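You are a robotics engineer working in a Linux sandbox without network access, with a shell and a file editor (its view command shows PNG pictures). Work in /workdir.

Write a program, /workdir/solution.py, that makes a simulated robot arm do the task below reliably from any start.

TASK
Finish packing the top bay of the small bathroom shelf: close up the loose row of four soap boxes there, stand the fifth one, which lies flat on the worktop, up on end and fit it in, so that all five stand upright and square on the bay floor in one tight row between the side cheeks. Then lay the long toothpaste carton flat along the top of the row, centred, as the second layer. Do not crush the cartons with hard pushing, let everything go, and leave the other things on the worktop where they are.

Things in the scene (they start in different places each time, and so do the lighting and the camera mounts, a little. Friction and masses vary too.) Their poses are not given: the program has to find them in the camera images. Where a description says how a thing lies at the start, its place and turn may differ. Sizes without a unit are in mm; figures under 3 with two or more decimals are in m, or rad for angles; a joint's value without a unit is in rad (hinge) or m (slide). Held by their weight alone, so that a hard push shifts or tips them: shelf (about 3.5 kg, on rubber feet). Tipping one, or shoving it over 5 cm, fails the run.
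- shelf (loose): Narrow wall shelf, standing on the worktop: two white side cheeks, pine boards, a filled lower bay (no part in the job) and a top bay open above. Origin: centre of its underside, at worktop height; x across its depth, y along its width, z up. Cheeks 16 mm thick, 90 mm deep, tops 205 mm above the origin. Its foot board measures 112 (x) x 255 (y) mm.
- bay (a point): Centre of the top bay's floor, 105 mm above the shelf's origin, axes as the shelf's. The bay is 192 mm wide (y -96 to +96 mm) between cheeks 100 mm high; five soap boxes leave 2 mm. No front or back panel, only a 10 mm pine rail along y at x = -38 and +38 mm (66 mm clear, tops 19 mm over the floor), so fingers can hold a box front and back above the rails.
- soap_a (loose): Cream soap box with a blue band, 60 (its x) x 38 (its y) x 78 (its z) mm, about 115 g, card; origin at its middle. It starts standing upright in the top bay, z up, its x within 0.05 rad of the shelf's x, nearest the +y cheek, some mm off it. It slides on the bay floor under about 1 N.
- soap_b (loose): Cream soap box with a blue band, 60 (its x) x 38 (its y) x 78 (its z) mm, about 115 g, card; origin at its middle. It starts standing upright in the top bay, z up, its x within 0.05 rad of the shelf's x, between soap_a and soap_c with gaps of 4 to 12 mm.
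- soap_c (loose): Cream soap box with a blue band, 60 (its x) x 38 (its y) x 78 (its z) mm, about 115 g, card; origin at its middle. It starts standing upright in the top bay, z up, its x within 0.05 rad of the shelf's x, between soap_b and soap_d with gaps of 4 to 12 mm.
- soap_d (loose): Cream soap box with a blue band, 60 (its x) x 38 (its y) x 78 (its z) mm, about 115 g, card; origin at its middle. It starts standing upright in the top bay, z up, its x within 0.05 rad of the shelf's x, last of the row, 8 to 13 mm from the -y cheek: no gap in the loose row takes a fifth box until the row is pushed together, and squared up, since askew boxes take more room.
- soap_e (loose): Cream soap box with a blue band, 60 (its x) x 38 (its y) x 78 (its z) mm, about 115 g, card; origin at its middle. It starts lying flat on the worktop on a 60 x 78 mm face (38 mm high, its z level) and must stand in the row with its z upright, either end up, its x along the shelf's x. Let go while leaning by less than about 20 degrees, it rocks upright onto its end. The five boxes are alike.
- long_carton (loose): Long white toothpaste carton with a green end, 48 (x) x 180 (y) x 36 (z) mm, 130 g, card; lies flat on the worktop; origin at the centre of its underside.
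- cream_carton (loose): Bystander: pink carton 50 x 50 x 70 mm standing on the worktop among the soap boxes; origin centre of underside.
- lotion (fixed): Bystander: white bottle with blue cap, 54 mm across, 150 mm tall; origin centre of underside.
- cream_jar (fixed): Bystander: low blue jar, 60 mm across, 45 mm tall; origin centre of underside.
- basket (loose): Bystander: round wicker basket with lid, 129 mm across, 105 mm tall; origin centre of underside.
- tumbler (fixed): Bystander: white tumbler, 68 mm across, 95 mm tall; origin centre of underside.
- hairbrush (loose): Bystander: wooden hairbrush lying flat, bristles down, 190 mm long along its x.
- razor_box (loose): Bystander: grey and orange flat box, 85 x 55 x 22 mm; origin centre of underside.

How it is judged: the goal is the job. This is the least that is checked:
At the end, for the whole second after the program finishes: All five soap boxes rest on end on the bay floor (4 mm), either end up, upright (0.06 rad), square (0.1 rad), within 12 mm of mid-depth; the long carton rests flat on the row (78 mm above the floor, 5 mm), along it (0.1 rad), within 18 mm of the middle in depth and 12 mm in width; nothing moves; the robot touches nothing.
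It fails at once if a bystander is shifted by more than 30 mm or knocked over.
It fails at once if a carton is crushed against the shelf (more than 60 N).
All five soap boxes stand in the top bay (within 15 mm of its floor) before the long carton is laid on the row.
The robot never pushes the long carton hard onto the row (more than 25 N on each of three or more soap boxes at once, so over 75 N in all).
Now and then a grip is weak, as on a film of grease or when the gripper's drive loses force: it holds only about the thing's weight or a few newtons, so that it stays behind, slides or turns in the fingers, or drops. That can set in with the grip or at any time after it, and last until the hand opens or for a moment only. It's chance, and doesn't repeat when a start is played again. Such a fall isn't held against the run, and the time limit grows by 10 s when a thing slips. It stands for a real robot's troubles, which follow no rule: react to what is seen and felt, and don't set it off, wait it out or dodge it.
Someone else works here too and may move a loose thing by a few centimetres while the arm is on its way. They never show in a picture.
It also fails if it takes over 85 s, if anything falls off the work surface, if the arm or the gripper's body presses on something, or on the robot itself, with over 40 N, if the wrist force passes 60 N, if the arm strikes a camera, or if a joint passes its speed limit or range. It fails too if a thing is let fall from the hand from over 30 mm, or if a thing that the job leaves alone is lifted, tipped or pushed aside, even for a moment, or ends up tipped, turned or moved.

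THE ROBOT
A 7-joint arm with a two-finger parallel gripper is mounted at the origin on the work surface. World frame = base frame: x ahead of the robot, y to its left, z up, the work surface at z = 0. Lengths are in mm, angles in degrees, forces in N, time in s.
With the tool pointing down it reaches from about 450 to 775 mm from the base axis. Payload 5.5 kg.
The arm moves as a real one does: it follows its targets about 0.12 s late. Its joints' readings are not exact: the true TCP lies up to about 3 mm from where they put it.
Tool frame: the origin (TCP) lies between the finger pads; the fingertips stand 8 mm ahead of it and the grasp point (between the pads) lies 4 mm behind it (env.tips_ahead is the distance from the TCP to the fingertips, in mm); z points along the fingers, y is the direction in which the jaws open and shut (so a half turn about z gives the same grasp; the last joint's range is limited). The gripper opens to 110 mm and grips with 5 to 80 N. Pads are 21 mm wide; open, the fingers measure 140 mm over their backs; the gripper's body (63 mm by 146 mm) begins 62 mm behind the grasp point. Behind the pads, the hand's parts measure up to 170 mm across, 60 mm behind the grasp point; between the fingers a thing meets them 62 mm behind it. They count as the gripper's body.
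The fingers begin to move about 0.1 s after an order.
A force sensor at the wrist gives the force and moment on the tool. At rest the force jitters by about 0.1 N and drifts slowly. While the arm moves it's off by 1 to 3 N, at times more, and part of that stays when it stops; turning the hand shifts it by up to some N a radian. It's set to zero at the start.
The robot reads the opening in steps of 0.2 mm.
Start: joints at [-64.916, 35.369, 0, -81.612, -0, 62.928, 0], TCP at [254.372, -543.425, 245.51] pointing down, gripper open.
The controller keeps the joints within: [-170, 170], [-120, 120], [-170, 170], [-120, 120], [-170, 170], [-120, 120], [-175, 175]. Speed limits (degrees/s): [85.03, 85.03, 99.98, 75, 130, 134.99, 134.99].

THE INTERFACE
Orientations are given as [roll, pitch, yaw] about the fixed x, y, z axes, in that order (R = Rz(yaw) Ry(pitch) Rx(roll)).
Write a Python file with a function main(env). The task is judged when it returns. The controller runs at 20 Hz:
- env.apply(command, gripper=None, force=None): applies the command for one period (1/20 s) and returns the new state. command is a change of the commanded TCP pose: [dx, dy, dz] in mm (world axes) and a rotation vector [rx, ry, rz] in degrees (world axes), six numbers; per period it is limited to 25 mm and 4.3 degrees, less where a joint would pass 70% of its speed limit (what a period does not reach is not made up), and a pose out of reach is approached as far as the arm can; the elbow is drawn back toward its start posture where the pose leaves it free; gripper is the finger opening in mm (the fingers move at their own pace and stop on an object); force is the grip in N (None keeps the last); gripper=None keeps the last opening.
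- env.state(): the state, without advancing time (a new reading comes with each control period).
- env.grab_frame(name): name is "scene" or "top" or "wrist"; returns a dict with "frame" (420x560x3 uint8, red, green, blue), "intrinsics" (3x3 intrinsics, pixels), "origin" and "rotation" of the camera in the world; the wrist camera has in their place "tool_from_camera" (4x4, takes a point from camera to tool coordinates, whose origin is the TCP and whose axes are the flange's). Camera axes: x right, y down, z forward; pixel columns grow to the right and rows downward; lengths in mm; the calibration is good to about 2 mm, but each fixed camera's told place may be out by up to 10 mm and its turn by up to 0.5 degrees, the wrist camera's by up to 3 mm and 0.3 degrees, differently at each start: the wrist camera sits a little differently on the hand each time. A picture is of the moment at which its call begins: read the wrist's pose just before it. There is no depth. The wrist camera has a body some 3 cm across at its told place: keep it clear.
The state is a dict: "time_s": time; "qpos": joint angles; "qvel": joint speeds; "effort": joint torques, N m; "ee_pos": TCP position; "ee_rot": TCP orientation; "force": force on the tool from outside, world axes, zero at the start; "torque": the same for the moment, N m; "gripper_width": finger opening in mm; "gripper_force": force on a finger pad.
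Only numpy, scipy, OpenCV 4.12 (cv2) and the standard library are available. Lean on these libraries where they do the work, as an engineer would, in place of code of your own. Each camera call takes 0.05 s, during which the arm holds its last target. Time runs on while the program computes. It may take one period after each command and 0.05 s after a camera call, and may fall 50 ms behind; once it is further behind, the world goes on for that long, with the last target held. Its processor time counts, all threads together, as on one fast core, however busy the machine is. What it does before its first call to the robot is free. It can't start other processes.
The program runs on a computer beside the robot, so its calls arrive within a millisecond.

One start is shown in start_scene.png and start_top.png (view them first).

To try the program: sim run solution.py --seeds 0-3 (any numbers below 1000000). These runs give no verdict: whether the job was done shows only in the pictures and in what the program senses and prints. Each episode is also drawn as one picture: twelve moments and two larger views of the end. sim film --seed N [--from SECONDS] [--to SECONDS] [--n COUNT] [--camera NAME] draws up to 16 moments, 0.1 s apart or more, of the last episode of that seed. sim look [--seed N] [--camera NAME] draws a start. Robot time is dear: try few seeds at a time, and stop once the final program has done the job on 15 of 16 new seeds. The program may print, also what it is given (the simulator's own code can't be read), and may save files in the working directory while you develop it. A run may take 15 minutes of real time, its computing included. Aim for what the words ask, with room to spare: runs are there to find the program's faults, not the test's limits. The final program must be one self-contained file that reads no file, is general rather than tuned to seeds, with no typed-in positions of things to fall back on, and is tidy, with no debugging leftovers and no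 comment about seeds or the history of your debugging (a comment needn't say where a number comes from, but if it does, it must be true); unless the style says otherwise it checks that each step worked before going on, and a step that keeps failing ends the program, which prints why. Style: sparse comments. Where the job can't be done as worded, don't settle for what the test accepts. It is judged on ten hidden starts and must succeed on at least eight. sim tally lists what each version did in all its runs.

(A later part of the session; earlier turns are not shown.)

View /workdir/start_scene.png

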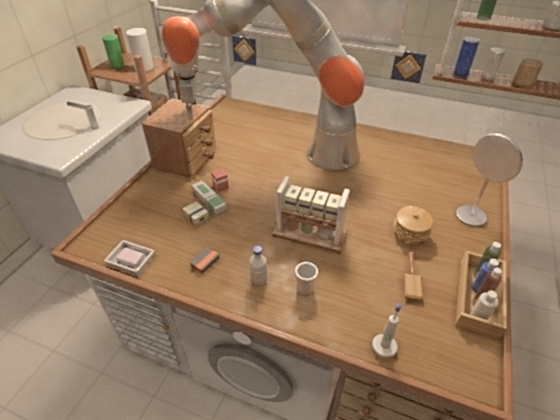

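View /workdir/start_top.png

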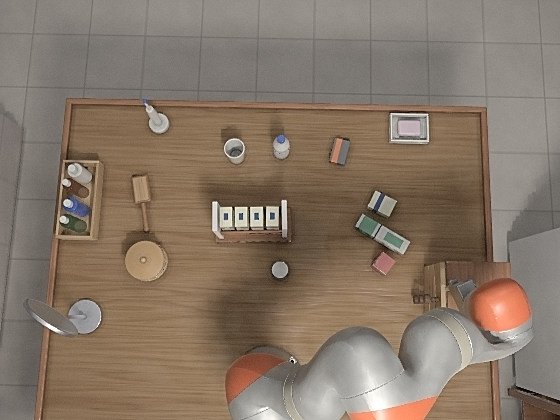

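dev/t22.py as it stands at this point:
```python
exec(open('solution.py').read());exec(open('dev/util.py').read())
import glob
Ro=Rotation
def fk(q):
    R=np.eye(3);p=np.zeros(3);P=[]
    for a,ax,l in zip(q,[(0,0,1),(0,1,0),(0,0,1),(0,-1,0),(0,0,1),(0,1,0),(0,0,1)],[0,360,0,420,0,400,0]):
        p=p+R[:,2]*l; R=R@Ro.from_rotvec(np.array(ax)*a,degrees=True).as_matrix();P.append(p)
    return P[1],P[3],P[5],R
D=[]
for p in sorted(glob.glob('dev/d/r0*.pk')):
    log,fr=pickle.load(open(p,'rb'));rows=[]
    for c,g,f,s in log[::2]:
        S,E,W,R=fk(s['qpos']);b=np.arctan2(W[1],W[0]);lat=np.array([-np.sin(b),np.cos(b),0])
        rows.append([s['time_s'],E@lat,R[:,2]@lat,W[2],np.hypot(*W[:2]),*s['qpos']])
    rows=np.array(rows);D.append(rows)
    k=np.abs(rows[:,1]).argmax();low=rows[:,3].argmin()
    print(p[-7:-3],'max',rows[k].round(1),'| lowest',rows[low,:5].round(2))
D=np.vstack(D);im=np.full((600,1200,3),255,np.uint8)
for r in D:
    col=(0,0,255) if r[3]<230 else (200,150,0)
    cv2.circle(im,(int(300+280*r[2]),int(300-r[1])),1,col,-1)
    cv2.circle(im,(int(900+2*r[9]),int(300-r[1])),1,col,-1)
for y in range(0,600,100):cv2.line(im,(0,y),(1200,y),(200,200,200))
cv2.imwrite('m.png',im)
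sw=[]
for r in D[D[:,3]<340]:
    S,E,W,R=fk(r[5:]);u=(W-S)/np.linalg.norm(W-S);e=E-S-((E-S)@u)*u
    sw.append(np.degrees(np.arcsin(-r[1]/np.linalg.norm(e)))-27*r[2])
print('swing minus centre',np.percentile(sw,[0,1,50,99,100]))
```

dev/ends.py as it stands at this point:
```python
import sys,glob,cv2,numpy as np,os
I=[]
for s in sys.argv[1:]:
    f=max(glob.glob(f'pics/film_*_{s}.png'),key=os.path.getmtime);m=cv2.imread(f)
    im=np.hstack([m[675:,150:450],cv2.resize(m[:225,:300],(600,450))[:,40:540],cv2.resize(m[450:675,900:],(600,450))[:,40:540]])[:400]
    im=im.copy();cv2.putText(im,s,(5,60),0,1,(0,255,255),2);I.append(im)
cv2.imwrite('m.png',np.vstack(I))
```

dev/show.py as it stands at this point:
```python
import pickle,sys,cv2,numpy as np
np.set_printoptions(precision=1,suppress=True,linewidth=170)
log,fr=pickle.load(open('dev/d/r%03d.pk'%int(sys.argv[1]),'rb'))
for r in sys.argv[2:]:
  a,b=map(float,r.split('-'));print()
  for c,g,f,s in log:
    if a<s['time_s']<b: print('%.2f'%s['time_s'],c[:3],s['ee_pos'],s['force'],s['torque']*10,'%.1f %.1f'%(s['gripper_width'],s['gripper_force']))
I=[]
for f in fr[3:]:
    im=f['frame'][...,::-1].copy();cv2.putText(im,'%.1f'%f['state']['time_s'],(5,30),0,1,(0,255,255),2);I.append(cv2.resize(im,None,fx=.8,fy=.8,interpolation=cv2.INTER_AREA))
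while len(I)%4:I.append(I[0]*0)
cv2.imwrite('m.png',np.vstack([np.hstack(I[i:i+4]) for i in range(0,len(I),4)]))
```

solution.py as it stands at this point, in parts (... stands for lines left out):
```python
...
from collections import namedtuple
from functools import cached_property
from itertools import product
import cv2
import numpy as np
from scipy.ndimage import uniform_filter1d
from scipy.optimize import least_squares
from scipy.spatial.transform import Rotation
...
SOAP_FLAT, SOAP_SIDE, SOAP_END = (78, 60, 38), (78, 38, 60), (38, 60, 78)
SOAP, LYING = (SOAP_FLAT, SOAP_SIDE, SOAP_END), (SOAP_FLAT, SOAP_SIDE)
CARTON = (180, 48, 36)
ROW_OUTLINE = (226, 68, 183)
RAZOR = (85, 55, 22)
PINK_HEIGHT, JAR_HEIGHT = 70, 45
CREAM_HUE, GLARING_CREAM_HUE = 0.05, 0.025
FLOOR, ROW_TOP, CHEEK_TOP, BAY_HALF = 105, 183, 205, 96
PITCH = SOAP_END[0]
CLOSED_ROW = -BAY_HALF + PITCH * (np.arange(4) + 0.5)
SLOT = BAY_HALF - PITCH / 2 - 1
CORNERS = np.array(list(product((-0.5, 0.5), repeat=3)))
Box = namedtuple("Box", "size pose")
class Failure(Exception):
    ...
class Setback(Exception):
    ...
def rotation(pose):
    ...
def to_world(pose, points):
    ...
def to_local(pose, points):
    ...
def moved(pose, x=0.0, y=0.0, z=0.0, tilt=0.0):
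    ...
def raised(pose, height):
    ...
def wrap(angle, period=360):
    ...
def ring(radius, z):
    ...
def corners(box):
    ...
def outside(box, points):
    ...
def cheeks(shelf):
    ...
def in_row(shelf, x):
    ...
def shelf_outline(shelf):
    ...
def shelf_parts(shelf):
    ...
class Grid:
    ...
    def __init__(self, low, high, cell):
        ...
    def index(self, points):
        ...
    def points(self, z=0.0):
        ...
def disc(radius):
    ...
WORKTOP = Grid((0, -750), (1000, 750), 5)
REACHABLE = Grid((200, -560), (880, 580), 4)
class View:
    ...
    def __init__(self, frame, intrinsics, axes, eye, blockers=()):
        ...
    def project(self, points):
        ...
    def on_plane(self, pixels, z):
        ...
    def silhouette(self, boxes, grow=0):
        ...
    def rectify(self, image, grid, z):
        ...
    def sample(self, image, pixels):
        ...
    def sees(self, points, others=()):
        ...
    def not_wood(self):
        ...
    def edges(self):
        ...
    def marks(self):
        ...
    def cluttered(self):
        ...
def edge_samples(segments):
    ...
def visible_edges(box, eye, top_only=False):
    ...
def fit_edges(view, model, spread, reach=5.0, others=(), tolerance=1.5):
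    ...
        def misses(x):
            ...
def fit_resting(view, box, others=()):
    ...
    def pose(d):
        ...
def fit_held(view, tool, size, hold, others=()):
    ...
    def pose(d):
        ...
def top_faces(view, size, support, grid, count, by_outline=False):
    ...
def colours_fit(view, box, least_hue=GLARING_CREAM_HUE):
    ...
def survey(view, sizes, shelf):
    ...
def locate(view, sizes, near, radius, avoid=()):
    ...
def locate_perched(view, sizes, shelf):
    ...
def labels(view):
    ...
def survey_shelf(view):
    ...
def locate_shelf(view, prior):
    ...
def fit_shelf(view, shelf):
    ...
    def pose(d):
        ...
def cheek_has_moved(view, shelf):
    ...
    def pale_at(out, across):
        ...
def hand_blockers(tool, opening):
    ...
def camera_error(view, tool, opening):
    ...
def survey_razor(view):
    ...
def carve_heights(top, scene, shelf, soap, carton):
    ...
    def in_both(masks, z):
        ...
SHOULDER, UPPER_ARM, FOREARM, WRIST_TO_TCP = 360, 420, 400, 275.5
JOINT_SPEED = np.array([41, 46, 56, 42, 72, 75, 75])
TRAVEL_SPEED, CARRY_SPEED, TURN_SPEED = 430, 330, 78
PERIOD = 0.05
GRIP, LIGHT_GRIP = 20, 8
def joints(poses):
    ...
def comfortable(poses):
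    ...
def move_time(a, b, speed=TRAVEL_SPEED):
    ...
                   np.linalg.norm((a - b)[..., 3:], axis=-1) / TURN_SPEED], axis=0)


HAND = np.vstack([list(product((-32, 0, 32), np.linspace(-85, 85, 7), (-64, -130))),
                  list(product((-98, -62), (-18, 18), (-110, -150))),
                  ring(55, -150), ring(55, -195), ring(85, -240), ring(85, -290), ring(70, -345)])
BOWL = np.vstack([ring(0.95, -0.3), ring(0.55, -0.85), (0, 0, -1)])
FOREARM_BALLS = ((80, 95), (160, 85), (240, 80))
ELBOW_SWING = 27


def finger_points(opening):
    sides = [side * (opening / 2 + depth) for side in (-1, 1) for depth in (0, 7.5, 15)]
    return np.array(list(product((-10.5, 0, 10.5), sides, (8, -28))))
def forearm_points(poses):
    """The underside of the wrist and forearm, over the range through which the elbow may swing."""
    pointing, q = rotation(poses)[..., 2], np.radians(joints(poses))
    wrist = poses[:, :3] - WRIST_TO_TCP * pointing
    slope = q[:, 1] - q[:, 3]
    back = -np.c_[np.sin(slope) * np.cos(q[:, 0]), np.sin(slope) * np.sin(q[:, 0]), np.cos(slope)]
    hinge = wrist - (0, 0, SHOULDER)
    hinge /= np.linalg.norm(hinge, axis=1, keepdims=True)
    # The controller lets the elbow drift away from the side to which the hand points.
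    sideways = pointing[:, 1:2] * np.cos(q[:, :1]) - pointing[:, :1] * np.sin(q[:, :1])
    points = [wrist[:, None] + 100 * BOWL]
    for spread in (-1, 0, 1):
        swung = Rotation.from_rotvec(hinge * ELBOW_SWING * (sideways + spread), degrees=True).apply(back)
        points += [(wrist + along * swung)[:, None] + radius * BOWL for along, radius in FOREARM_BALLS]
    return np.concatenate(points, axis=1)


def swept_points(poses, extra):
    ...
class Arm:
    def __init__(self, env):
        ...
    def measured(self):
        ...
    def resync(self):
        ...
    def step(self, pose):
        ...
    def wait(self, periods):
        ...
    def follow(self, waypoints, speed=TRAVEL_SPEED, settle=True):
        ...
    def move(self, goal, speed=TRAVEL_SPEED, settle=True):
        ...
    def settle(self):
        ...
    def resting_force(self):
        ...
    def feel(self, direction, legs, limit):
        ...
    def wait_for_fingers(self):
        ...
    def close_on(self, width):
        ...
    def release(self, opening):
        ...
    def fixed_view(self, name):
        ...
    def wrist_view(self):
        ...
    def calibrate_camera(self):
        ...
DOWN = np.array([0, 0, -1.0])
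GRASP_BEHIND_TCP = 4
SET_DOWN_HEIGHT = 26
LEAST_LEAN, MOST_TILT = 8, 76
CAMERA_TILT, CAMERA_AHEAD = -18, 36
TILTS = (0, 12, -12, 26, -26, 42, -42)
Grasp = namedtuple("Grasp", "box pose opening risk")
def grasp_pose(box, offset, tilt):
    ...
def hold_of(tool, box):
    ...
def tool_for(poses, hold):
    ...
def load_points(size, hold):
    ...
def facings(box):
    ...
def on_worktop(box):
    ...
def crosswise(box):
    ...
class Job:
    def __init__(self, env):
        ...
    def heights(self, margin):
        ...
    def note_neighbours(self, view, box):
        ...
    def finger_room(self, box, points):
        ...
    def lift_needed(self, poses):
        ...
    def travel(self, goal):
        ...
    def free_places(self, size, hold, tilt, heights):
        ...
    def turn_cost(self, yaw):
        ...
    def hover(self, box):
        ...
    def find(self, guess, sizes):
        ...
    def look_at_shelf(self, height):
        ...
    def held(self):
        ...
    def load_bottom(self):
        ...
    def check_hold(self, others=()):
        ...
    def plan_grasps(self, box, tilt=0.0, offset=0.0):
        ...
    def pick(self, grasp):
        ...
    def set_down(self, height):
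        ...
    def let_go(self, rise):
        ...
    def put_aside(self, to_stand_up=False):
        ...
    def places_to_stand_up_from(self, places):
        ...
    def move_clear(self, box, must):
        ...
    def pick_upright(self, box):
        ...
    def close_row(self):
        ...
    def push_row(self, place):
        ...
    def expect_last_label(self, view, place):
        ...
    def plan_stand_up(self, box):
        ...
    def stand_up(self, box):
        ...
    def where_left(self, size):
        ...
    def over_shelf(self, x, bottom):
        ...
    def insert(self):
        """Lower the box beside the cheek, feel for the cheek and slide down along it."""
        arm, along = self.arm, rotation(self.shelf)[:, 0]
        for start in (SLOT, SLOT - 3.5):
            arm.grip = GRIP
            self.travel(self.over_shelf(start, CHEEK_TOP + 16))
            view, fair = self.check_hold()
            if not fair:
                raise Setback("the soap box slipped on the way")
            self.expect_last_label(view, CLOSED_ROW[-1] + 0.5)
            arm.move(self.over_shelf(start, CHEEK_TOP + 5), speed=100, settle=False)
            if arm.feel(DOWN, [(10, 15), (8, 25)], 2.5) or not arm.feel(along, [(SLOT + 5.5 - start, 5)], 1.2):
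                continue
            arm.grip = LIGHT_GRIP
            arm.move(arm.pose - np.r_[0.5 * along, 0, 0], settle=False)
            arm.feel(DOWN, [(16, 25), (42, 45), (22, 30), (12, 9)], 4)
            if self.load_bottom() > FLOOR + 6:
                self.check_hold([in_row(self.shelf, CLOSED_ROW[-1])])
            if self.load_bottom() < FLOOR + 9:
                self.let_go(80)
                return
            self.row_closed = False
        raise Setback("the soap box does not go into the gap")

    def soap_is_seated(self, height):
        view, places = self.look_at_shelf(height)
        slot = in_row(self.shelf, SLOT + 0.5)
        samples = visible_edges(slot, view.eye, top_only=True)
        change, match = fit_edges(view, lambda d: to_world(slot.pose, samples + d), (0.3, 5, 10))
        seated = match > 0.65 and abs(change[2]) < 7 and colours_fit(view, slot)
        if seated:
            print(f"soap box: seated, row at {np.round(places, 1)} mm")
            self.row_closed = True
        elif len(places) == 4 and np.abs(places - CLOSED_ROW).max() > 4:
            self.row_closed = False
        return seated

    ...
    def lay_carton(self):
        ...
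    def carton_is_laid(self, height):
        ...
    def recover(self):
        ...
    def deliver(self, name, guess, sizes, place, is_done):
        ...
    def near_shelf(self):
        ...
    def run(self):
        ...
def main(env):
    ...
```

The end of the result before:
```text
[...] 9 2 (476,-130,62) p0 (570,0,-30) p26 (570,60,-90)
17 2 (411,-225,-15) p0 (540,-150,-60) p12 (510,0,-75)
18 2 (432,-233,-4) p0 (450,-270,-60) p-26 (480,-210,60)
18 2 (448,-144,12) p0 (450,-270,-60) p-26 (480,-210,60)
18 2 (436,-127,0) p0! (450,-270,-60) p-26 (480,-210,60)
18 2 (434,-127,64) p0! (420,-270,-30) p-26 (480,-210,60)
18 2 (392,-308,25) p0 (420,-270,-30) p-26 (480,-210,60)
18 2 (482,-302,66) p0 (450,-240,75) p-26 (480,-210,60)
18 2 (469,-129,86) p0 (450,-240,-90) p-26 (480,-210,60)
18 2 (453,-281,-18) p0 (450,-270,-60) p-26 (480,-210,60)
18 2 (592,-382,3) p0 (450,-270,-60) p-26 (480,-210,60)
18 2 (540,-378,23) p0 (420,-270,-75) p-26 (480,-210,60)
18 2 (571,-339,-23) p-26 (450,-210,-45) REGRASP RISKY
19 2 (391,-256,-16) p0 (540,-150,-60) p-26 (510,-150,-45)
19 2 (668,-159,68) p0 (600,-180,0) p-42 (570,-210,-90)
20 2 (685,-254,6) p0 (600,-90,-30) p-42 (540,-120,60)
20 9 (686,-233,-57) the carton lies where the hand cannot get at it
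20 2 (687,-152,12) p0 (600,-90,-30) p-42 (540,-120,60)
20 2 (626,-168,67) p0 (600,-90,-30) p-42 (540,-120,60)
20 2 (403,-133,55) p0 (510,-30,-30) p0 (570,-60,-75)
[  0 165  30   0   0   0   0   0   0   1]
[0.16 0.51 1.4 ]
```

```bash
cd /workdir && sed -i 's/points = \[wrist\[:, None\] + 100 \* BOWL\]/points = [wrist[:, None] + WRIST_RADIUS * BOWL]/; s/^FOREARM_BALLS = ((80, 95), (160, 85), (240, 80))/WRIST_RADIUS, FOREARM_BALLS = 110, ((80, 100), (160, 85), (240, 80))/' solution.py && python3 dev/t29.py | tail -3 && sim run solution.py --seeds 403; (cat solution.py dev/wrap.py; cat <<'E'

TILTS=(0,)
def _p2(self,box): raise Failure('cut short, standing at %s'%box.pose)
Job.pick_upright=_p2
E
) > dev/dev.py; sim run dev/dev.py --seeds 206; python3 dev/t22.py | tail -2
```

```text
20 2 (403,-133,55) p0 (510,-30,-30) p0 (570,-60,-75)
[  0 165  30   0   0   0   0   0   0   1]
[0.16 0.53 1.4 ]
seed 403: ran (49.83 s, 1.48 s of it while the program computed)
  peaks (forces smoothed over 0.04 s; joint_speed as a share of its limit): {'wrist_N': 15.15, 'joint_speed': 0.64}; upsets: ['soap_e was moved 28 mm at 9.9 s']
  printed:
    soap box: seated, row at [-76.8 -38.7  -0.3  37.8  76.8] mm
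    long carton: the carton slipped as it was lifted
    long carton: off centre by -0.2 mm along and -1.2 mm across, turned 0.3 degrees
    done: five soap boxes in the row, the long carton on top
seed 403 drawn, picture: /workdir/pics/film_48_403.png
1 run
seed 206: ran (19.62 s, 0.62 s of it while the program computed)
  peaks (forces smoothed over 0.04 s; joint_speed as a share of its limit): {'wrist_N': 9.15, 'joint_speed': 0.6}; upsets: ['soap_e was moved 22 mm at 10.1 s']
  printed:
    18.3 stopped: cut short, standing at [ 628.5 -131.2   39.    79.5    0. ]
    /workdir/dev/d/r024.pk
seed 206 drawn, picture: /workdir/pics/film_49_206.png
1 run
r024 max [  15.1 -121.9    0.9  167.5  691.4  -50.8   83.    36.6  -57.9   27.5   77.8 -125.7] | lowest [  16.32 -109.78    0.9   124.38  693.76]
swing minus centre [-33.7  -21.48  -1.16  19.85  29.97]
```

```bash
cd /workdir && python3 -m pyflakes solution.py 2>/dev/null; awk 'length>120' solution.py; sim run solution.py --seeds 500-503 && python3 dev/ends.py 500 501 502 503
```

View /workdir/m.png

```text
seed 500: ran (44.34 s, 0.79 s of it while the program computed)
  peaks (forces smoothed over 0.04 s; joint_speed as a share of its limit): {'wrist_N': 13.64, 'joint_speed': 0.59}; upsets: ['soap_e was moved 22 mm at 10.0 s']
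  printed:
    soap box: seated, row at [-76.9 -38.6  -0.6  37.6  77.5] mm
    long carton: off centre by -0.3 mm along and -1.7 mm across, turned -0.1 degrees
    done: five soap boxes in the row, the long carton on top
seed 501: ran (83.24 s, 1.74 s of it while the program computed)
  peaks (forces smoothed over 0.04 s; joint_speed as a share of its limit): {'wrist_N': 15.24, 'joint_speed': 0.63}
  printed:
    soap box: the soap box does not go into the gap
    soap box: the soap box does not go into the gap
    soap box: seated, row at [-78.8 -40.5  -2.3  35.9  75.1] mm
    long carton: off centre by -0.1 mm along and -0.5 mm across, turned 0.0 degrees
    done: five soap boxes in the row, the long carton on top
seed 502: ran (50.41 s, 0.86 s of it while the program computed)
  peaks (forces smoothed over 0.04 s; joint_speed as a share of its limit): {'wrist_N': 14.18, 'joint_speed': 0.56}; upsets: ['soap_e was moved 20 mm at 17.3 s']
  printed:
    soap box: seated, row at [-76.6 -38.4  -0.4  37.7  77.1] mm
    long carton: off centre by 0.4 mm along and -1.6 mm across, turned -0.5 degrees
    done: five soap boxes in the row, the long carton on top
seed 503: ran (45.28 s, 0.93 s of it while the program computed)
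  peaks (forces smoothed over 0.04 s; joint_speed as a share of its limit): {'wrist_N': 13.98, 'joint_speed': 0.59}
  printed:
    soap box: seated, row at [-76.7 -38.4  -0.4  38.   77.3] mm
    long carton: off centre by -0.3 mm along and 0.5 mm across, turned -0.3 degrees
    done: five soap boxes in the row, the long carton on top
seed 500 drawn, picture: /workdir/pics/film_53_500.png
seed 501 drawn, picture: /workdir/pics/film_53_501.png
seed 502 drawn, picture: /workdir/pics/film_53_502.png
seed 503 drawn, picture: /workdir/pics/film_53_503.png
4 run
```

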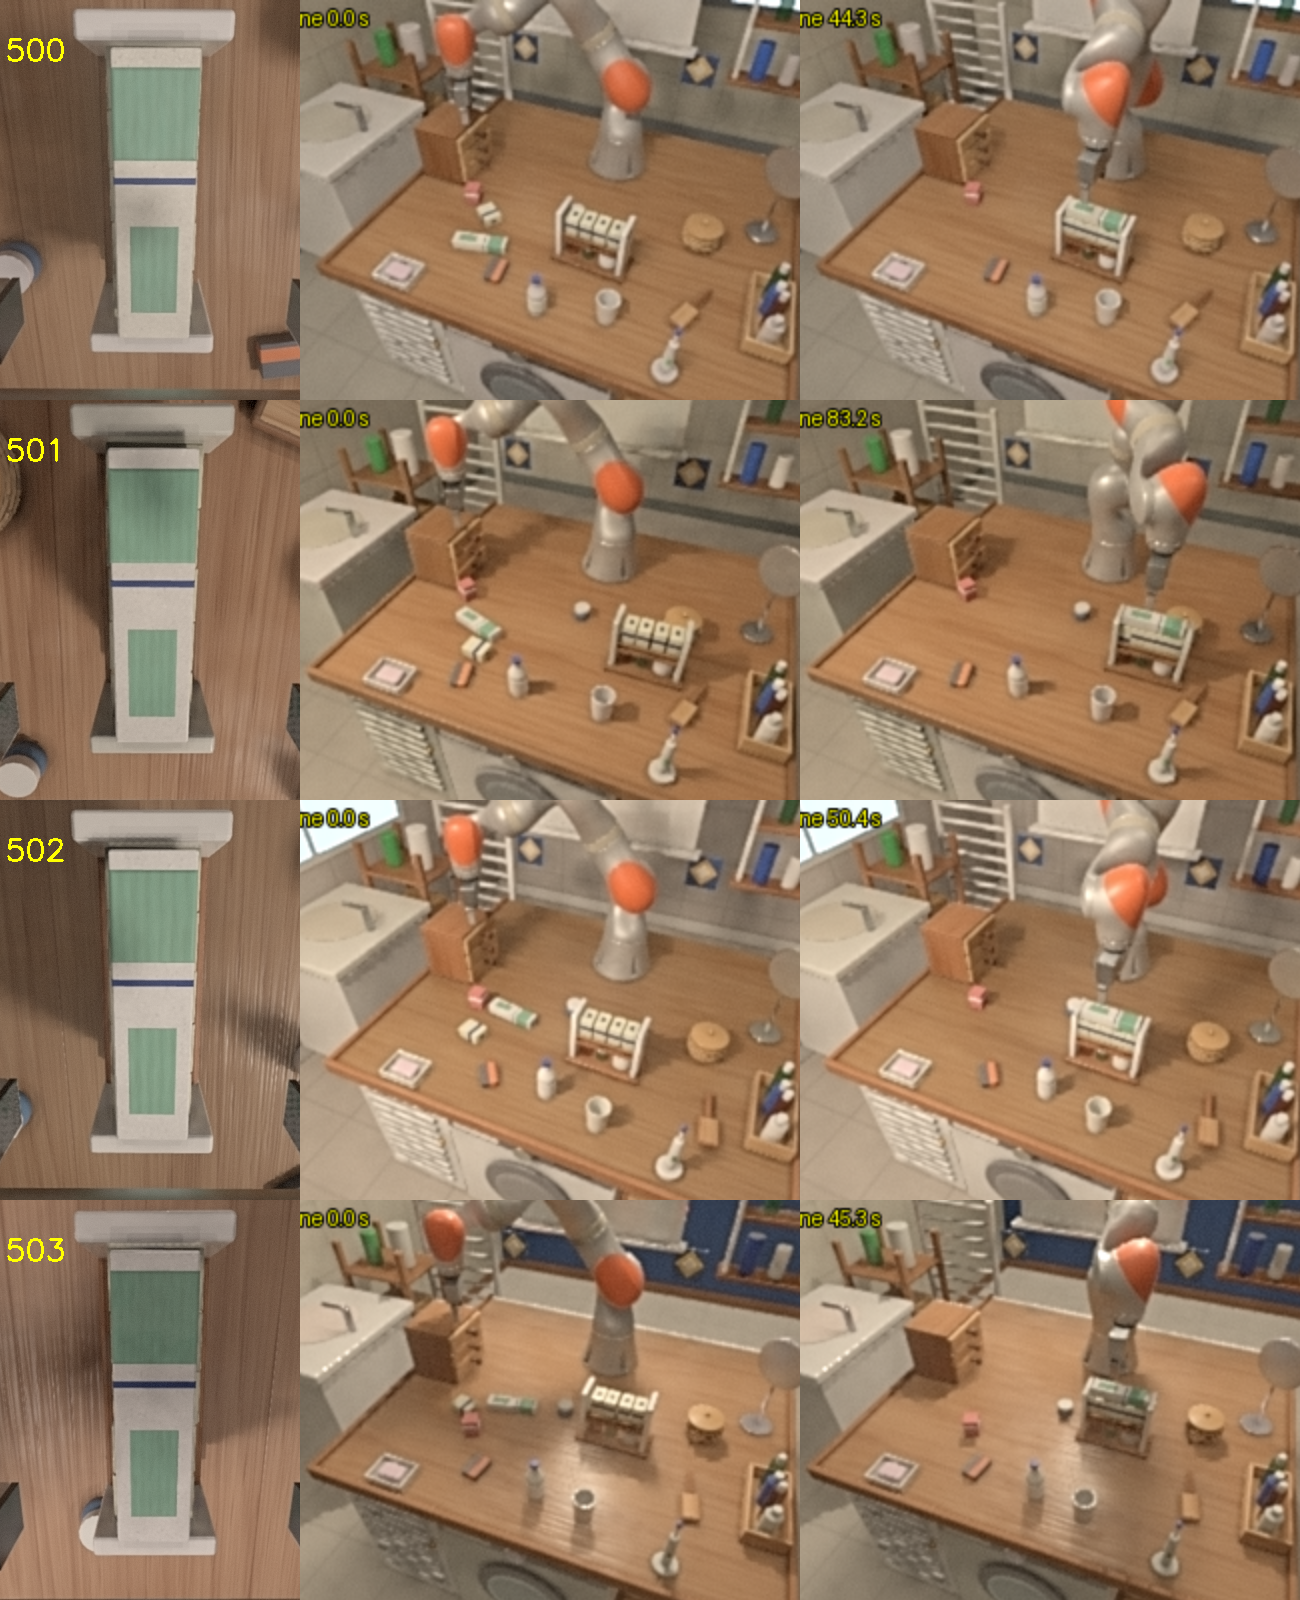

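```bash
cd /workdir && (cat solution.py dev/wrap.py; cat <<'E'

def _p2(self): raise Failure('cut short')
Job.recover=_p2
_d=Job.deliver
def _d2(self,name,*a):
    if 'long' in name: raise Failure('cut short')
    _d(self,name,*a)
Job.deliver=_d2
E
) > dev/dev.py; sim run dev/dev.py --seeds 501; sim film --seed 501 --from 24 --to 33 --n 8 --camera scene >/dev/null; python3 dev/show.py 25 24-40 | awk 'NR%2==0'
```

View /workdir/pics/film_53_501.png

```text
seed 501: ran (35.22 s, 0.72 s of it while the program computed)
  peaks (forces smoothed over 0.04 s; joint_speed as a share of its limit): {'wrist_N': 14.83, 'joint_speed': 0.63}
  printed:
    33.9 soap box: seated, row at [-78.8 -40.3  -2.3  35.9  75.1] mm
    33.9 stopped: cut short
    /workdir/dev/d/r025.pk
seed 501 drawn, picture: /workdir/pics/film_54_501.png
1 run
24.02 [0. 0. 0.] [ 394.5 -295.3   72.6] [ 2.6  1.9 -0.3] [ 0.1 -0.4  0.6] 60.0 19.9
24.12 [0. 0. 0.] [ 394.5 -295.2   73.8] [ 2.3  1.6 -0.7] [ 0.1 -0.2  0.6] 60.0 19.9
24.27 [2.4 2.6 1.4] [ 394.7 -294.7   74.4] [ 1.7  0.4 -2. ] [-0.5  0.5  0.5] 60.0 19.9
24.37 [5.1 6.1 3.2] [ 398.1 -290.9   76.9] [ 0.8  0.3 -2.3] [-1.   0.8  0.5] 60.0 19.9
24.47 [7.6 9.6 4.9] [ 406.7 -280.9   82.2] [ 1.4  0.9 -2.6] [-1.1  0.7  0.4] 60.0 19.9
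24.57 [ 9.1 12.5  5.5] [ 420.5 -263.9   90.9] [ 2.  -0.6 -0.2] [-1.   0.4  0.5] 60.0 19.9
24.67 [ 8.3 12.9  6. ] [ 437.6 -241.2  101.7] [2.7 0.9 0.2] [-0.2 -0.4  0.5] 60.0 19.9
24.77 [ 7.5 13.4  6. ] [ 454.5 -215.9  113.5] [ 2.1  1.2 -0.4] [-0.  -0.5  0.5] 60.0 19.9
24.87 [ 6.6 13.8  6. ] [ 469.9 -189.5  125.5] [ 3.4  0.9 -2. ] [ 0.1 -0.6  0.6] 60.0 19.9
24.97 [ 5.8 14.2  5.9] [ 483.7 -162.1  137.5] [ 3.8  2.6 -0.6] [ 0.1 -0.6  0.5] 60.0 19.9
25.07 [ 4.9 14.6  5.9] [ 495.8 -133.8  149.4] [ 1.7  1.3 -1.1] [ 0.  -0.5  0.5] 60.0 19.9
25.17 [ 4.1 14.8  5.9] [ 506.2 -104.9  161.2] [ 2.4  3.1 -0.9] [ 0.1 -0.5  0.5] 60.0 19.9
25.27 [ 3.2 15.1  5.8] [514.9 -75.4 172.9] [ 2.8  3.1 -1.6] [ 0.2 -0.6  0.6] 60.0 19.9
25.37 [ 2.3 15.2  5.9] [521.8 -45.4 184.6] [ 1.8  1.3 -1.3] [ 0.1 -0.5  0.5] 60.0 19.9
25.47 [ 1.4 14.5  7.3] [526.9 -15.2 196.7] [ 2.7  1.5 -2.2] [ 0.5 -0.7  0.6] 60.0 19.9
25.57 [ 0.6 13.6  8.8] [530.2  14.1 210.6] [ 2.8  4.4 -1.9] [ 0.6 -0.5  0.5] 60.0 19.9
25.67 [-0.1 12.7 10.3] [531.9  41.8 227.3] [ 3.3  3.6 -2.3] [ 0.6 -0.5  0.6] 60.0 19.9
25.77 [-0.8 13.1  8.8] [532.1  68.  246.7] [ 2.6  2.9 -1.5] [ 0.4 -0.4  0.6] 60.0 19.9
25.87 [-1.7 14.2  5.6] [531.   94.1 264.8] [2.8 2.1 0.3] [ 0.  -0.5  0.5] 60.0 19.9
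25.97 [-2.4 14.7  1.7] [528.2 121.9 277.8] [2.2 2.5 2.3] [ 0.1 -0.7  0.4] 60.0 19.9
26.07 [-2.1 10.9 -1.7] [524.  150.3 283.6] [2.4 4.  0.7] [ 1.4 -0.3  0.6] 60.0 19.9
26.17 [-1.4  6.2 -1.7] [519.5 173.8 282.6] [ 2.   5.2 -0.9] [ 1.9 -0.1  0.5] 60.0 19.9
26.27 [-0.4  1.6 -1.7] [516.2 189.  279.6] [ 1.9  5.2 -0.7] [2.  0.2 0.6] 60.0 19.9
26.37 [0. 0. 0.] [514.6 195.4 276.5] [ 1.9  3.9 -0.9] [ 1.3 -0.   0.6] 60.0 19.9
26.47 [0. 0. 0.] [514.3 196.6 275.2] [ 1.8  3.  -1.4] [ 0.5 -0.4  0.5] 60.0 19.9
26.62 [-0.   0.  -3.3] [514.3 196.9 274.3] [2.  2.9 0.1] [ 0.3 -0.3  0.6] 60.0 19.9
26.72 [-0.  0. -2.] [514.4 196.9 269.9] [ 1.6  3.  -1.6] [ 0.5 -0.3  0.6] 60.0 19.9
26.82 [0. 0. 0.] [514.2 196.9 265.4] [ 1.7  2.9 -2.4] [ 0.2 -0.2  0.6] 60.0 19.9
26.92 [0. 0. 0.] [514.2 196.9 264.2] [ 2.1  3.1 -1.3] [ 0.4 -0.3  0.7] 60.0 19.9
27.02 [ 0.   0.  -0.8] [514.3 196.9 263.7] [ 1.8  2.7 -0.8] [ 0.4 -0.3  0.6] 60.0 19.9
27.12 [ 0.   0.  -0.8] [514.3 196.9 262.5] [ 1.8  2.9 -0.8] [ 0.4 -0.2  0.6] 60.0 19.9
27.22 [ 0.   0.  -0.8] [514.3 196.9 261. ] [ 1.6  2.8 -1.1] [ 0.3 -0.2  0.5] 60.0 19.9
27.32 [ 0.   0.  -0.8] [514.3 196.9 259.6] [ 1.9  2.8 -0.8] [ 0.3 -0.2  0.5] 60.0 19.9
27.42 [ 0.   0.  -0.8] [514.3 196.9 258.1] [ 1.9  3.2 -0.7] [ 0.4 -0.2  0.5] 60.0 19.9
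27.52 [ 0.   0.  -0.8] [514.3 196.9 256.6] [ 1.8  3.  -1. ] [ 0.3 -0.2  0.6] 60.0 19.9
27.62 [ 0.   0.  -0.2] [514.3 196.9 255.1] [ 1.9  3.1 -1.2] [ 0.4 -0.3  0.4] 60.0 19.9
27.72 [ 0.   0.  -1.2] [514.3 196.9 253.7] [ 1.8  3.2 -0.5] [ 0.4 -0.1  0.6] 60.0 19.9
27.82 [ 0.   0.  -1.2] [514.3 196.9 251.6] [ 2.2  3.2 -0.7] [ 0.4 -0.5  0.5] 60.0 19.9
27.92 [ 0.   0.  -1.2] [514.3 196.9 249.1] [ 2.2  2.5 -1. ] [ 0.4 -0.3  0.6] 60.0 19.9
28.02 [0. 0. 0.] [514.3 196.9 246.9] [ 1.9  2.8 -1.6] [ 0.5 -0.2  0.5] 60.0 19.9
28.12 [0. 0. 0.] [514.3 196.9 246.1] [ 1.8  2.9 -1.2] [ 0.3 -0.2  0.5] 60.0 19.9
28.22 [0. 0. 0.] [514.3 196.9 246. ] [ 1.7  2.8 -1.2] [ 0.3 -0.2  0.6] 60.0 19.9
28.32 [ 0.  -0.2  0. ] [514.3 196.9 246. ] [ 2.   2.8 -0.9] [ 0.4 -0.4  0.4] 60.0 19.9
28.42 [ 0.  -0.2  0. ] [514.3 196.6 246. ] [ 1.9  2.6 -0.8] [ 0.3 -0.4  0.5] 60.0 19.9
28.52 [ 0.  -0.2  0. ] [514.3 196.2 246. ] [ 1.8  2.9 -0.9] [ 0.4 -0.2  0.6] 60.0 19.9
28.62 [ 0.  -0.2  0. ] [514.3 195.7 246. ] [ 1.8  2.9 -1.1] [ 0.4 -0.3  0.6] 60.0 19.9
28.72 [ 0.  -0.2  0. ] [514.3 195.2 246. ] [ 1.7  2.9 -1. ] [ 0.2 -0.3  0.6] 60.0 19.9
28.82 [ 0.  -0.2  0. ] [514.3 194.7 246. ] [ 2.   3.1 -1.2] [ 1.2 -0.   0.5] 60.0 19.9
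28.92 [-0.   0.6  0. ] [514.3 194.3 246. ] [ 1.7  5.3 -0.3] [ 6.9  1.1 -0.4] 60.0 19.9
29.02 [-0.   0.2  0. ] [514.3 194.5 246. ] [ 2.2  2.9 -1.4] [ 1.2 -0.4  0.5] 60.0 8.0
29.12 [0. 0. 0.] [514.3 194.8 246. ] [ 2.   2.7 -1.1] [ 0.3 -0.2  0.6] 60.0 8.0
29.22 [0. 0. 0.] [514.3 194.9 246. ] [ 2.1  2.9 -1.1] [ 0.4 -0.2  0.5] 60.0 8.0
29.32 [ 0.   0.  -1.2] [514.4 195.  245.5] [ 2.2  2.9 -0.5] [ 0.4 -0.3  0.6] 60.0 8.0
29.42 [ 0.   0.  -1.2] [514.3 195.  243.5] [ 2.2  3.1 -0.7] [ 0.4 -0.3  0.6] 60.0 8.0
29.52 [ 0.   0.  -1.2] [514.3 195.  241.1] [ 2.   3.2 -1. ] [ 0.3 -0.3  0.5] 60.0 8.0
29.62 [ 0.   0.  -1.2] [514.3 195.  238.6] [ 2.2  2.6 -1.2] [ 0.3 -0.3  0.5] 60.0 8.0
29.72 [ 0.   0.  -1.2] [514.3 195.  236.1] [ 2.   3.  -1.1] [ 0.4 -0.3  0.6] 60.0 8.0
29.82 [ 0.   0.  -1.2] [514.3 195.  233.6] [ 1.9  2.6 -1.3] [ 0.4 -0.2  0.7] 60.0 8.0
29.92 [ 0.   0.  -2.2] [514.3 195.  231.2] [ 2.   3.  -0.9] [ 0.3 -0.2  0.5] 60.0 8.0
30.02 [ 0.   0.  -2.2] [514.4 195.  227.8] [ 1.5  2.5 -0.8] [ 0.4 -0.2  0.5] 60.0 8.0
30.12 [ 0.   0.  -2.2] [514.3 195.  223.5] [ 1.2  3.2 -1.4] [ 0.4 -0.3  0.5] 60.0 8.0
30.22 [ 0.   0.  -2.2] [514.3 195.  219. ] [ 1.8  2.8 -1.4] [ 0.4 -0.2  0.5] 60.0 8.0
30.32 [ 0.   0.  -2.2] [514.3 195.  214.5] [ 2.   3.2 -1. ] [ 0.4 -0.2  0.6] 60.0 8.0
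30.42 [ 0.   0.  -2.2] [514.3 195.  210. ] [ 2.5  2.5 -1.4] [ 0.4 -0.3  0.6] 60.0 8.0
30.52 [ 0.   0.  -2.2] [514.3 195.  205.5] [ 2.1  2.6 -1.2] [ 0.3 -0.2  0.5] 60.0 8.0
30.62 [ 0.   0.  -2.2] [514.3 195.  201. ] [ 2.2  2.7 -0.8] [ 0.3 -0.3  0.4] 60.0 8.0
30.72 [ 0.   0.  -2.2] [514.3 195.  196.5] [ 2.   3.1 -1.2] [ 0.5 -0.2  0.5] 60.0 8.0
30.82 [ 0.   0.  -1.5] [514.3 195.  192. ] [ 1.7  2.9 -1.2] [ 0.4 -0.1  0.7] 60.0 8.0
30.92 [ 0.   0.  -1.5] [514.3 195.  188.3] [ 1.7  3.4 -1.5] [ 0.3 -0.2  0.5] 60.0 8.0
31.02 [ 0.   0.  -1.5] [514.3 195.  185.2] [ 2.   2.8 -1.4] [ 0.4 -0.3  0.4] 60.0 8.0
31.12 [ 0.   0.  -1.5] [514.3 195.  182.2] [ 2.1  3.  -0.9] [ 0.4 -0.4  0.6] 60.0 8.0
31.22 [ 0.   0.  -1.5] [514.3 195.  179.2] [ 2.1  2.7 -1.2] [ 0.4 -0.2  0.5] 60.0 8.0
31.32 [ 0.   0.  -1.5] [514.3 195.  176.2] [ 2.2  2.8 -0.9] [ 0.3 -0.3  0.6] 60.0 8.0
31.42 [ 0.   0.  -1.5] [514.3 195.  173.2] [ 2.   3.  -0.9] [ 0.3 -0.3  0.5] 60.0 8.0
31.52 [ 0.   0.  -1.5] [514.3 195.  170.2] [ 2.   2.8 -1.1] [ 0.3 -0.3  0.5] 60.0 8.0
31.62 [ 0.   0.  -0.4] [514.3 195.  167.4] [ 2.1  2.8 -1.2] [ 0.4 -0.3  0.5] 60.0 8.0
31.72 [ 0.   0.  -0.5] [514.3 195.  165.7] [ 2.   3.2 -1. ] [ 0.4 -0.3  0.6] 60.0 8.0
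31.82 [ 0.   0.  -0.4] [514.3 195.  164.7] [ 1.9  2.7 -1.3] [ 0.3 -0.4  0.5] 60.0 8.0
31.92 [ 0.   0.  -0.5] [514.3 195.  163.8] [ 2.4  2.8 -1.1] [ 0.3 -0.3  0.5] 60.0 8.0
32.02 [ 0.   0.  -0.4] [514.3 195.  162.9] [ 2.   2.5 -1. ] [ 0.5 -0.3  0.5] 60.0 8.0
32.12 [ 0.   0.  -0.5] [514.3 195.  162. ] [ 2.   2.9 -0.8] [ 0.3 -0.3  0.5] 60.0 8.0
32.22 [ 0.   0.  -0.4] [514.3 195.  161.1] [ 2.1  2.9 -1.1] [ 0.3 -0.2  0.5] 60.0 8.0
32.32 [ 0.   0.  -0.5] [514.3 195.  160.2] [ 2.4  2.8 -1. ] [ 0.3 -0.3  0.4] 60.0 8.0
32.42 [ 0.   0.  -0.4] [514.4 195.  159.4] [-0.5  1.3 14.5] [-2.7  6.   0.6] 60.0 8.0
32.52 [0. 0. 0.] [514.4 195.  159.3] [-0.2  1.4  8.7] [-1.8  4.7  0.9] 60.0 8.0
32.62 [0. 0. 0.] [514.4 195.  159.4] [2.  2.9 0.1] [ 0.4 -0.3  0.5] 69.2 0.0
32.72 [0. 0. 0.] [514.4 195.  159.4] [ 2.2  2.7 -0. ] [ 0.3 -0.2  0.6] 80.3 0.0
32.82 [0. 0. 0.] [514.4 195.  159.4] [ 2.1  2.5 -0. ] [ 0.4 -0.2  0.6] 81.8 0.0
32.92 [0.  0.  8.6] [514.2 194.9 161.1] [ 1.7  2.9 -3.7] [ 0.3 -0.1  0.5] 82.0 0.0
33.02 [ 0.  0. 16.] [514.1 194.9 173.9] [ 1.6  3.  -3.8] [ 0.4 -0.1  0.5] 82.0 0.0
33.12 [ 0.   0.  11.7] [514.4 195.  200. ] [ 1.7  3.  -0.2] [ 0.3 -0.2  0.5] 82.0 0.0
33.22 [0.  0.  3.1] [514.8 195.1 225. ] [1.6 2.7 3.6] [ 0.4 -0.2  0.5] 82.0 0.0
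33.32 [0.1 5.6 6.5] [514.7 196.2 237.9] [ 1.1  0.8 -0.1] [-0.9 -0.1  0.6] 82.0 0.0
33.42 [-0.1 11.1 12.7] [514.6 204.4 250. ] [ 0.8  0.1 -2.9] [-1.4 -0.2  0.5] 103.1 0.0
33.52 [-0.3  9.6 10.9] [514.7 222.7 271.1] [ 1.1  1.7 -1.2] [ 0.2 -0.3  0.5] 109.1 0.0
33.62 [-0.2  3.9  4.4] [514.3 242.4 293.4] [1.9 5.8 1.6] [ 1.9 -0.2  0.4] 109.9 0.0
33.72 [0. 0. 0.] [513.7 253.5 305.9] [2.1 4.5 2.4] [ 1.7 -0.2  0.4] 109.9 0.0
33.82 [0. 0. 0.] [513.4 256.3 309.3] [1.8 3.1 0.3] [ 0.6 -0.2  0.5] 110.1 0.0
```

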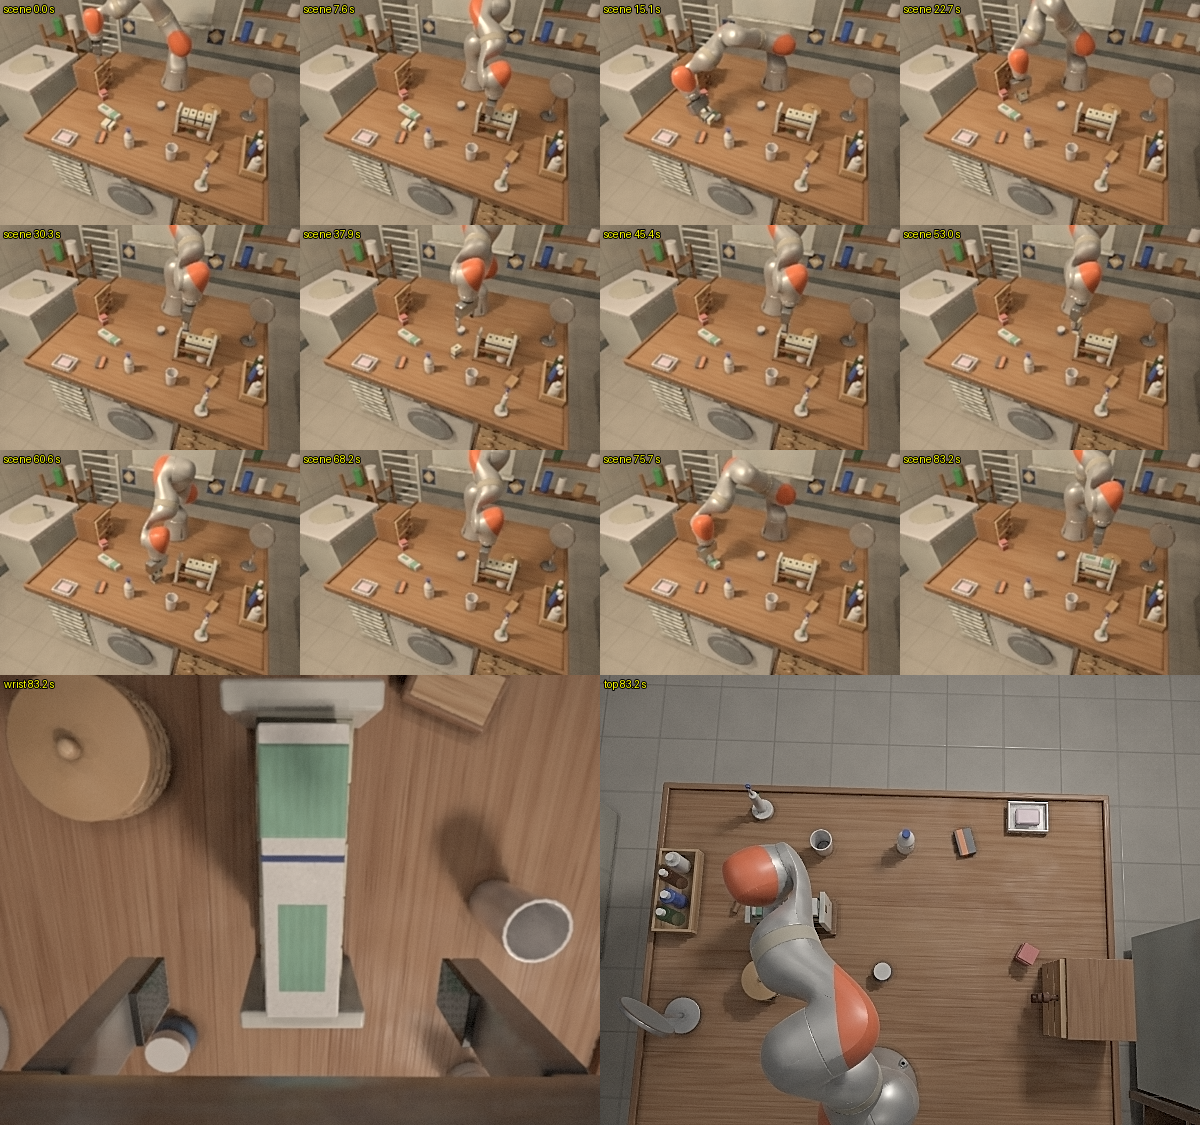

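```bash
cd /workdir && cp solution.py dev/before_regrip.py && python3 - <<'E'
s=open('solution.py').read()
def rep(a,b):
    global s
    assert s.count(a)==1,a
    s=s.replace(a,b)
rep("for start in (SLOT, SLOT - 3.5):","for start in (SLOT, SLOT - 3.5, SLOT - 3.5):")
rep('''            if arm.feel(DOWN, [(10, 15), (8, 25)], 2.5) or not arm.feel(along, [(SLOT + 5.5 - start, 5)], 1.2):
                continue
''','''            if arm.feel(DOWN, [(10, 15), (8, 25)], 2.5):
                continue
            if not arm.feel(along, [(SLOT + 5.5 - start, 5)], 1.2):
                print("soap box: it gives way at the cheek, taking it afresh")
                self.regrip()
                continue
''')
rep('''            self.row_closed = False
        raise Setback("the soap box does not go into the gap")
''','''            # Blocked: try once more before having the row closed again.
            if not self.row_closed:
                break
            self.row_closed = False
        raise Setback("the soap box does not go into the gap")

    def regrip(self):
        """Stand the box on the middle of the row, let go and pick it up again."""
        self.arm.move(moved(self.arm.pose, x=-12, z=-25), speed=150)
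        if not self.check_hold()[1]:
            raise Setback("the soap box has turned in the fingers")
        standing = Box(SOAP_END, raised(in_row(self.shelf, CLOSED_ROW[2]).pose, SOAP_END[2]))
        self.arm.move(self.over_shelf(CLOSED_ROW[2], ROW_TOP + 10), speed=150)
        self.set_down(10)
        self.pick(Grasp(standing, grasp_pose(standing, 0, 0), SOAP_END[1] + 22, 0))
''')
open('solution.py','w').write(s)
E
(cat solution.py dev/wrap.py; cat <<'E'

_f=Arm.feel;_n=[0]
def _f2(self,d,legs,limit):
    if limit==1.2 and _n[0]<2:
        _n[0]+=1;self.grip=5
        _f(self,d,legs,12);return False
    return _f(self,d,legs,limit)
Arm.feel=_f2
_c=Job.check_hold
def _c2(self,*a):
    h=self.hold.copy();r=_c(self,*a);print('hold',h,'->',self.hold,r[1]);return r
Job.check_hold=_c2
_d=Job.deliver
def _d2(self,name,*a):
    if 'long' in name: raise Failure('cut short')
    _d(self,name,*a)
Job.deliver=_d2
E
) > dev/dev.py; sim run dev/dev.py --seeds 501; python3 dev/show.py 26
```

View /workdir/m.png

```text
seed 501: ran (56.91 s, 1.71 s of it while the program computed)
  peaks (forces smoothed over 0.04 s; joint_speed as a share of its limit): {'wrist_N': 13.34, 'joint_speed': 0.63}
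  printed:
    14.7 hold [-9.   4.9 26. ] -> [-9.1  4.9 26. ] True
    24.6 hold [-0. 15.  0.] -> [ 1.1 15.   0. ] True
    26.9 hold [ 1.1 15.   0. ] -> [ 1.2 15.   0. ] True
    29.9 soap box: it gives way at the cheek, taking it afresh
    30.9 hold [ 1.2 15.   0. ] -> [-0.6 15.  -4.5] True
    35.8 hold [-0. 15.  0.] -> [ 1.3 15.   0. ] True
    36.6 hold [ 1.3 15.   0. ] -> [ 1.3 15.   0. ] True
    40.3 soap box: it gives way at the cheek, taking it afresh
    41.2 hold [ 1.3 15.   0. ] -> [-0.4 15.  -3.9] True
    46.6 hold [ 0. 15.  0.] -> [ 1.2 15.   0. ] True
    47.4 hold [ 1.2 15.   0. ] -> [ 1.2 15.   0. ] True
    55.6 soap box: seated, row at [-76.7 -38.3  -0.2  38.   77.6] mm
    55.6 stopped: cut short
    /workdir/dev/d/r026.pk
seed 501 drawn, picture: /workdir/pics/film_55_501.png
1 run
```

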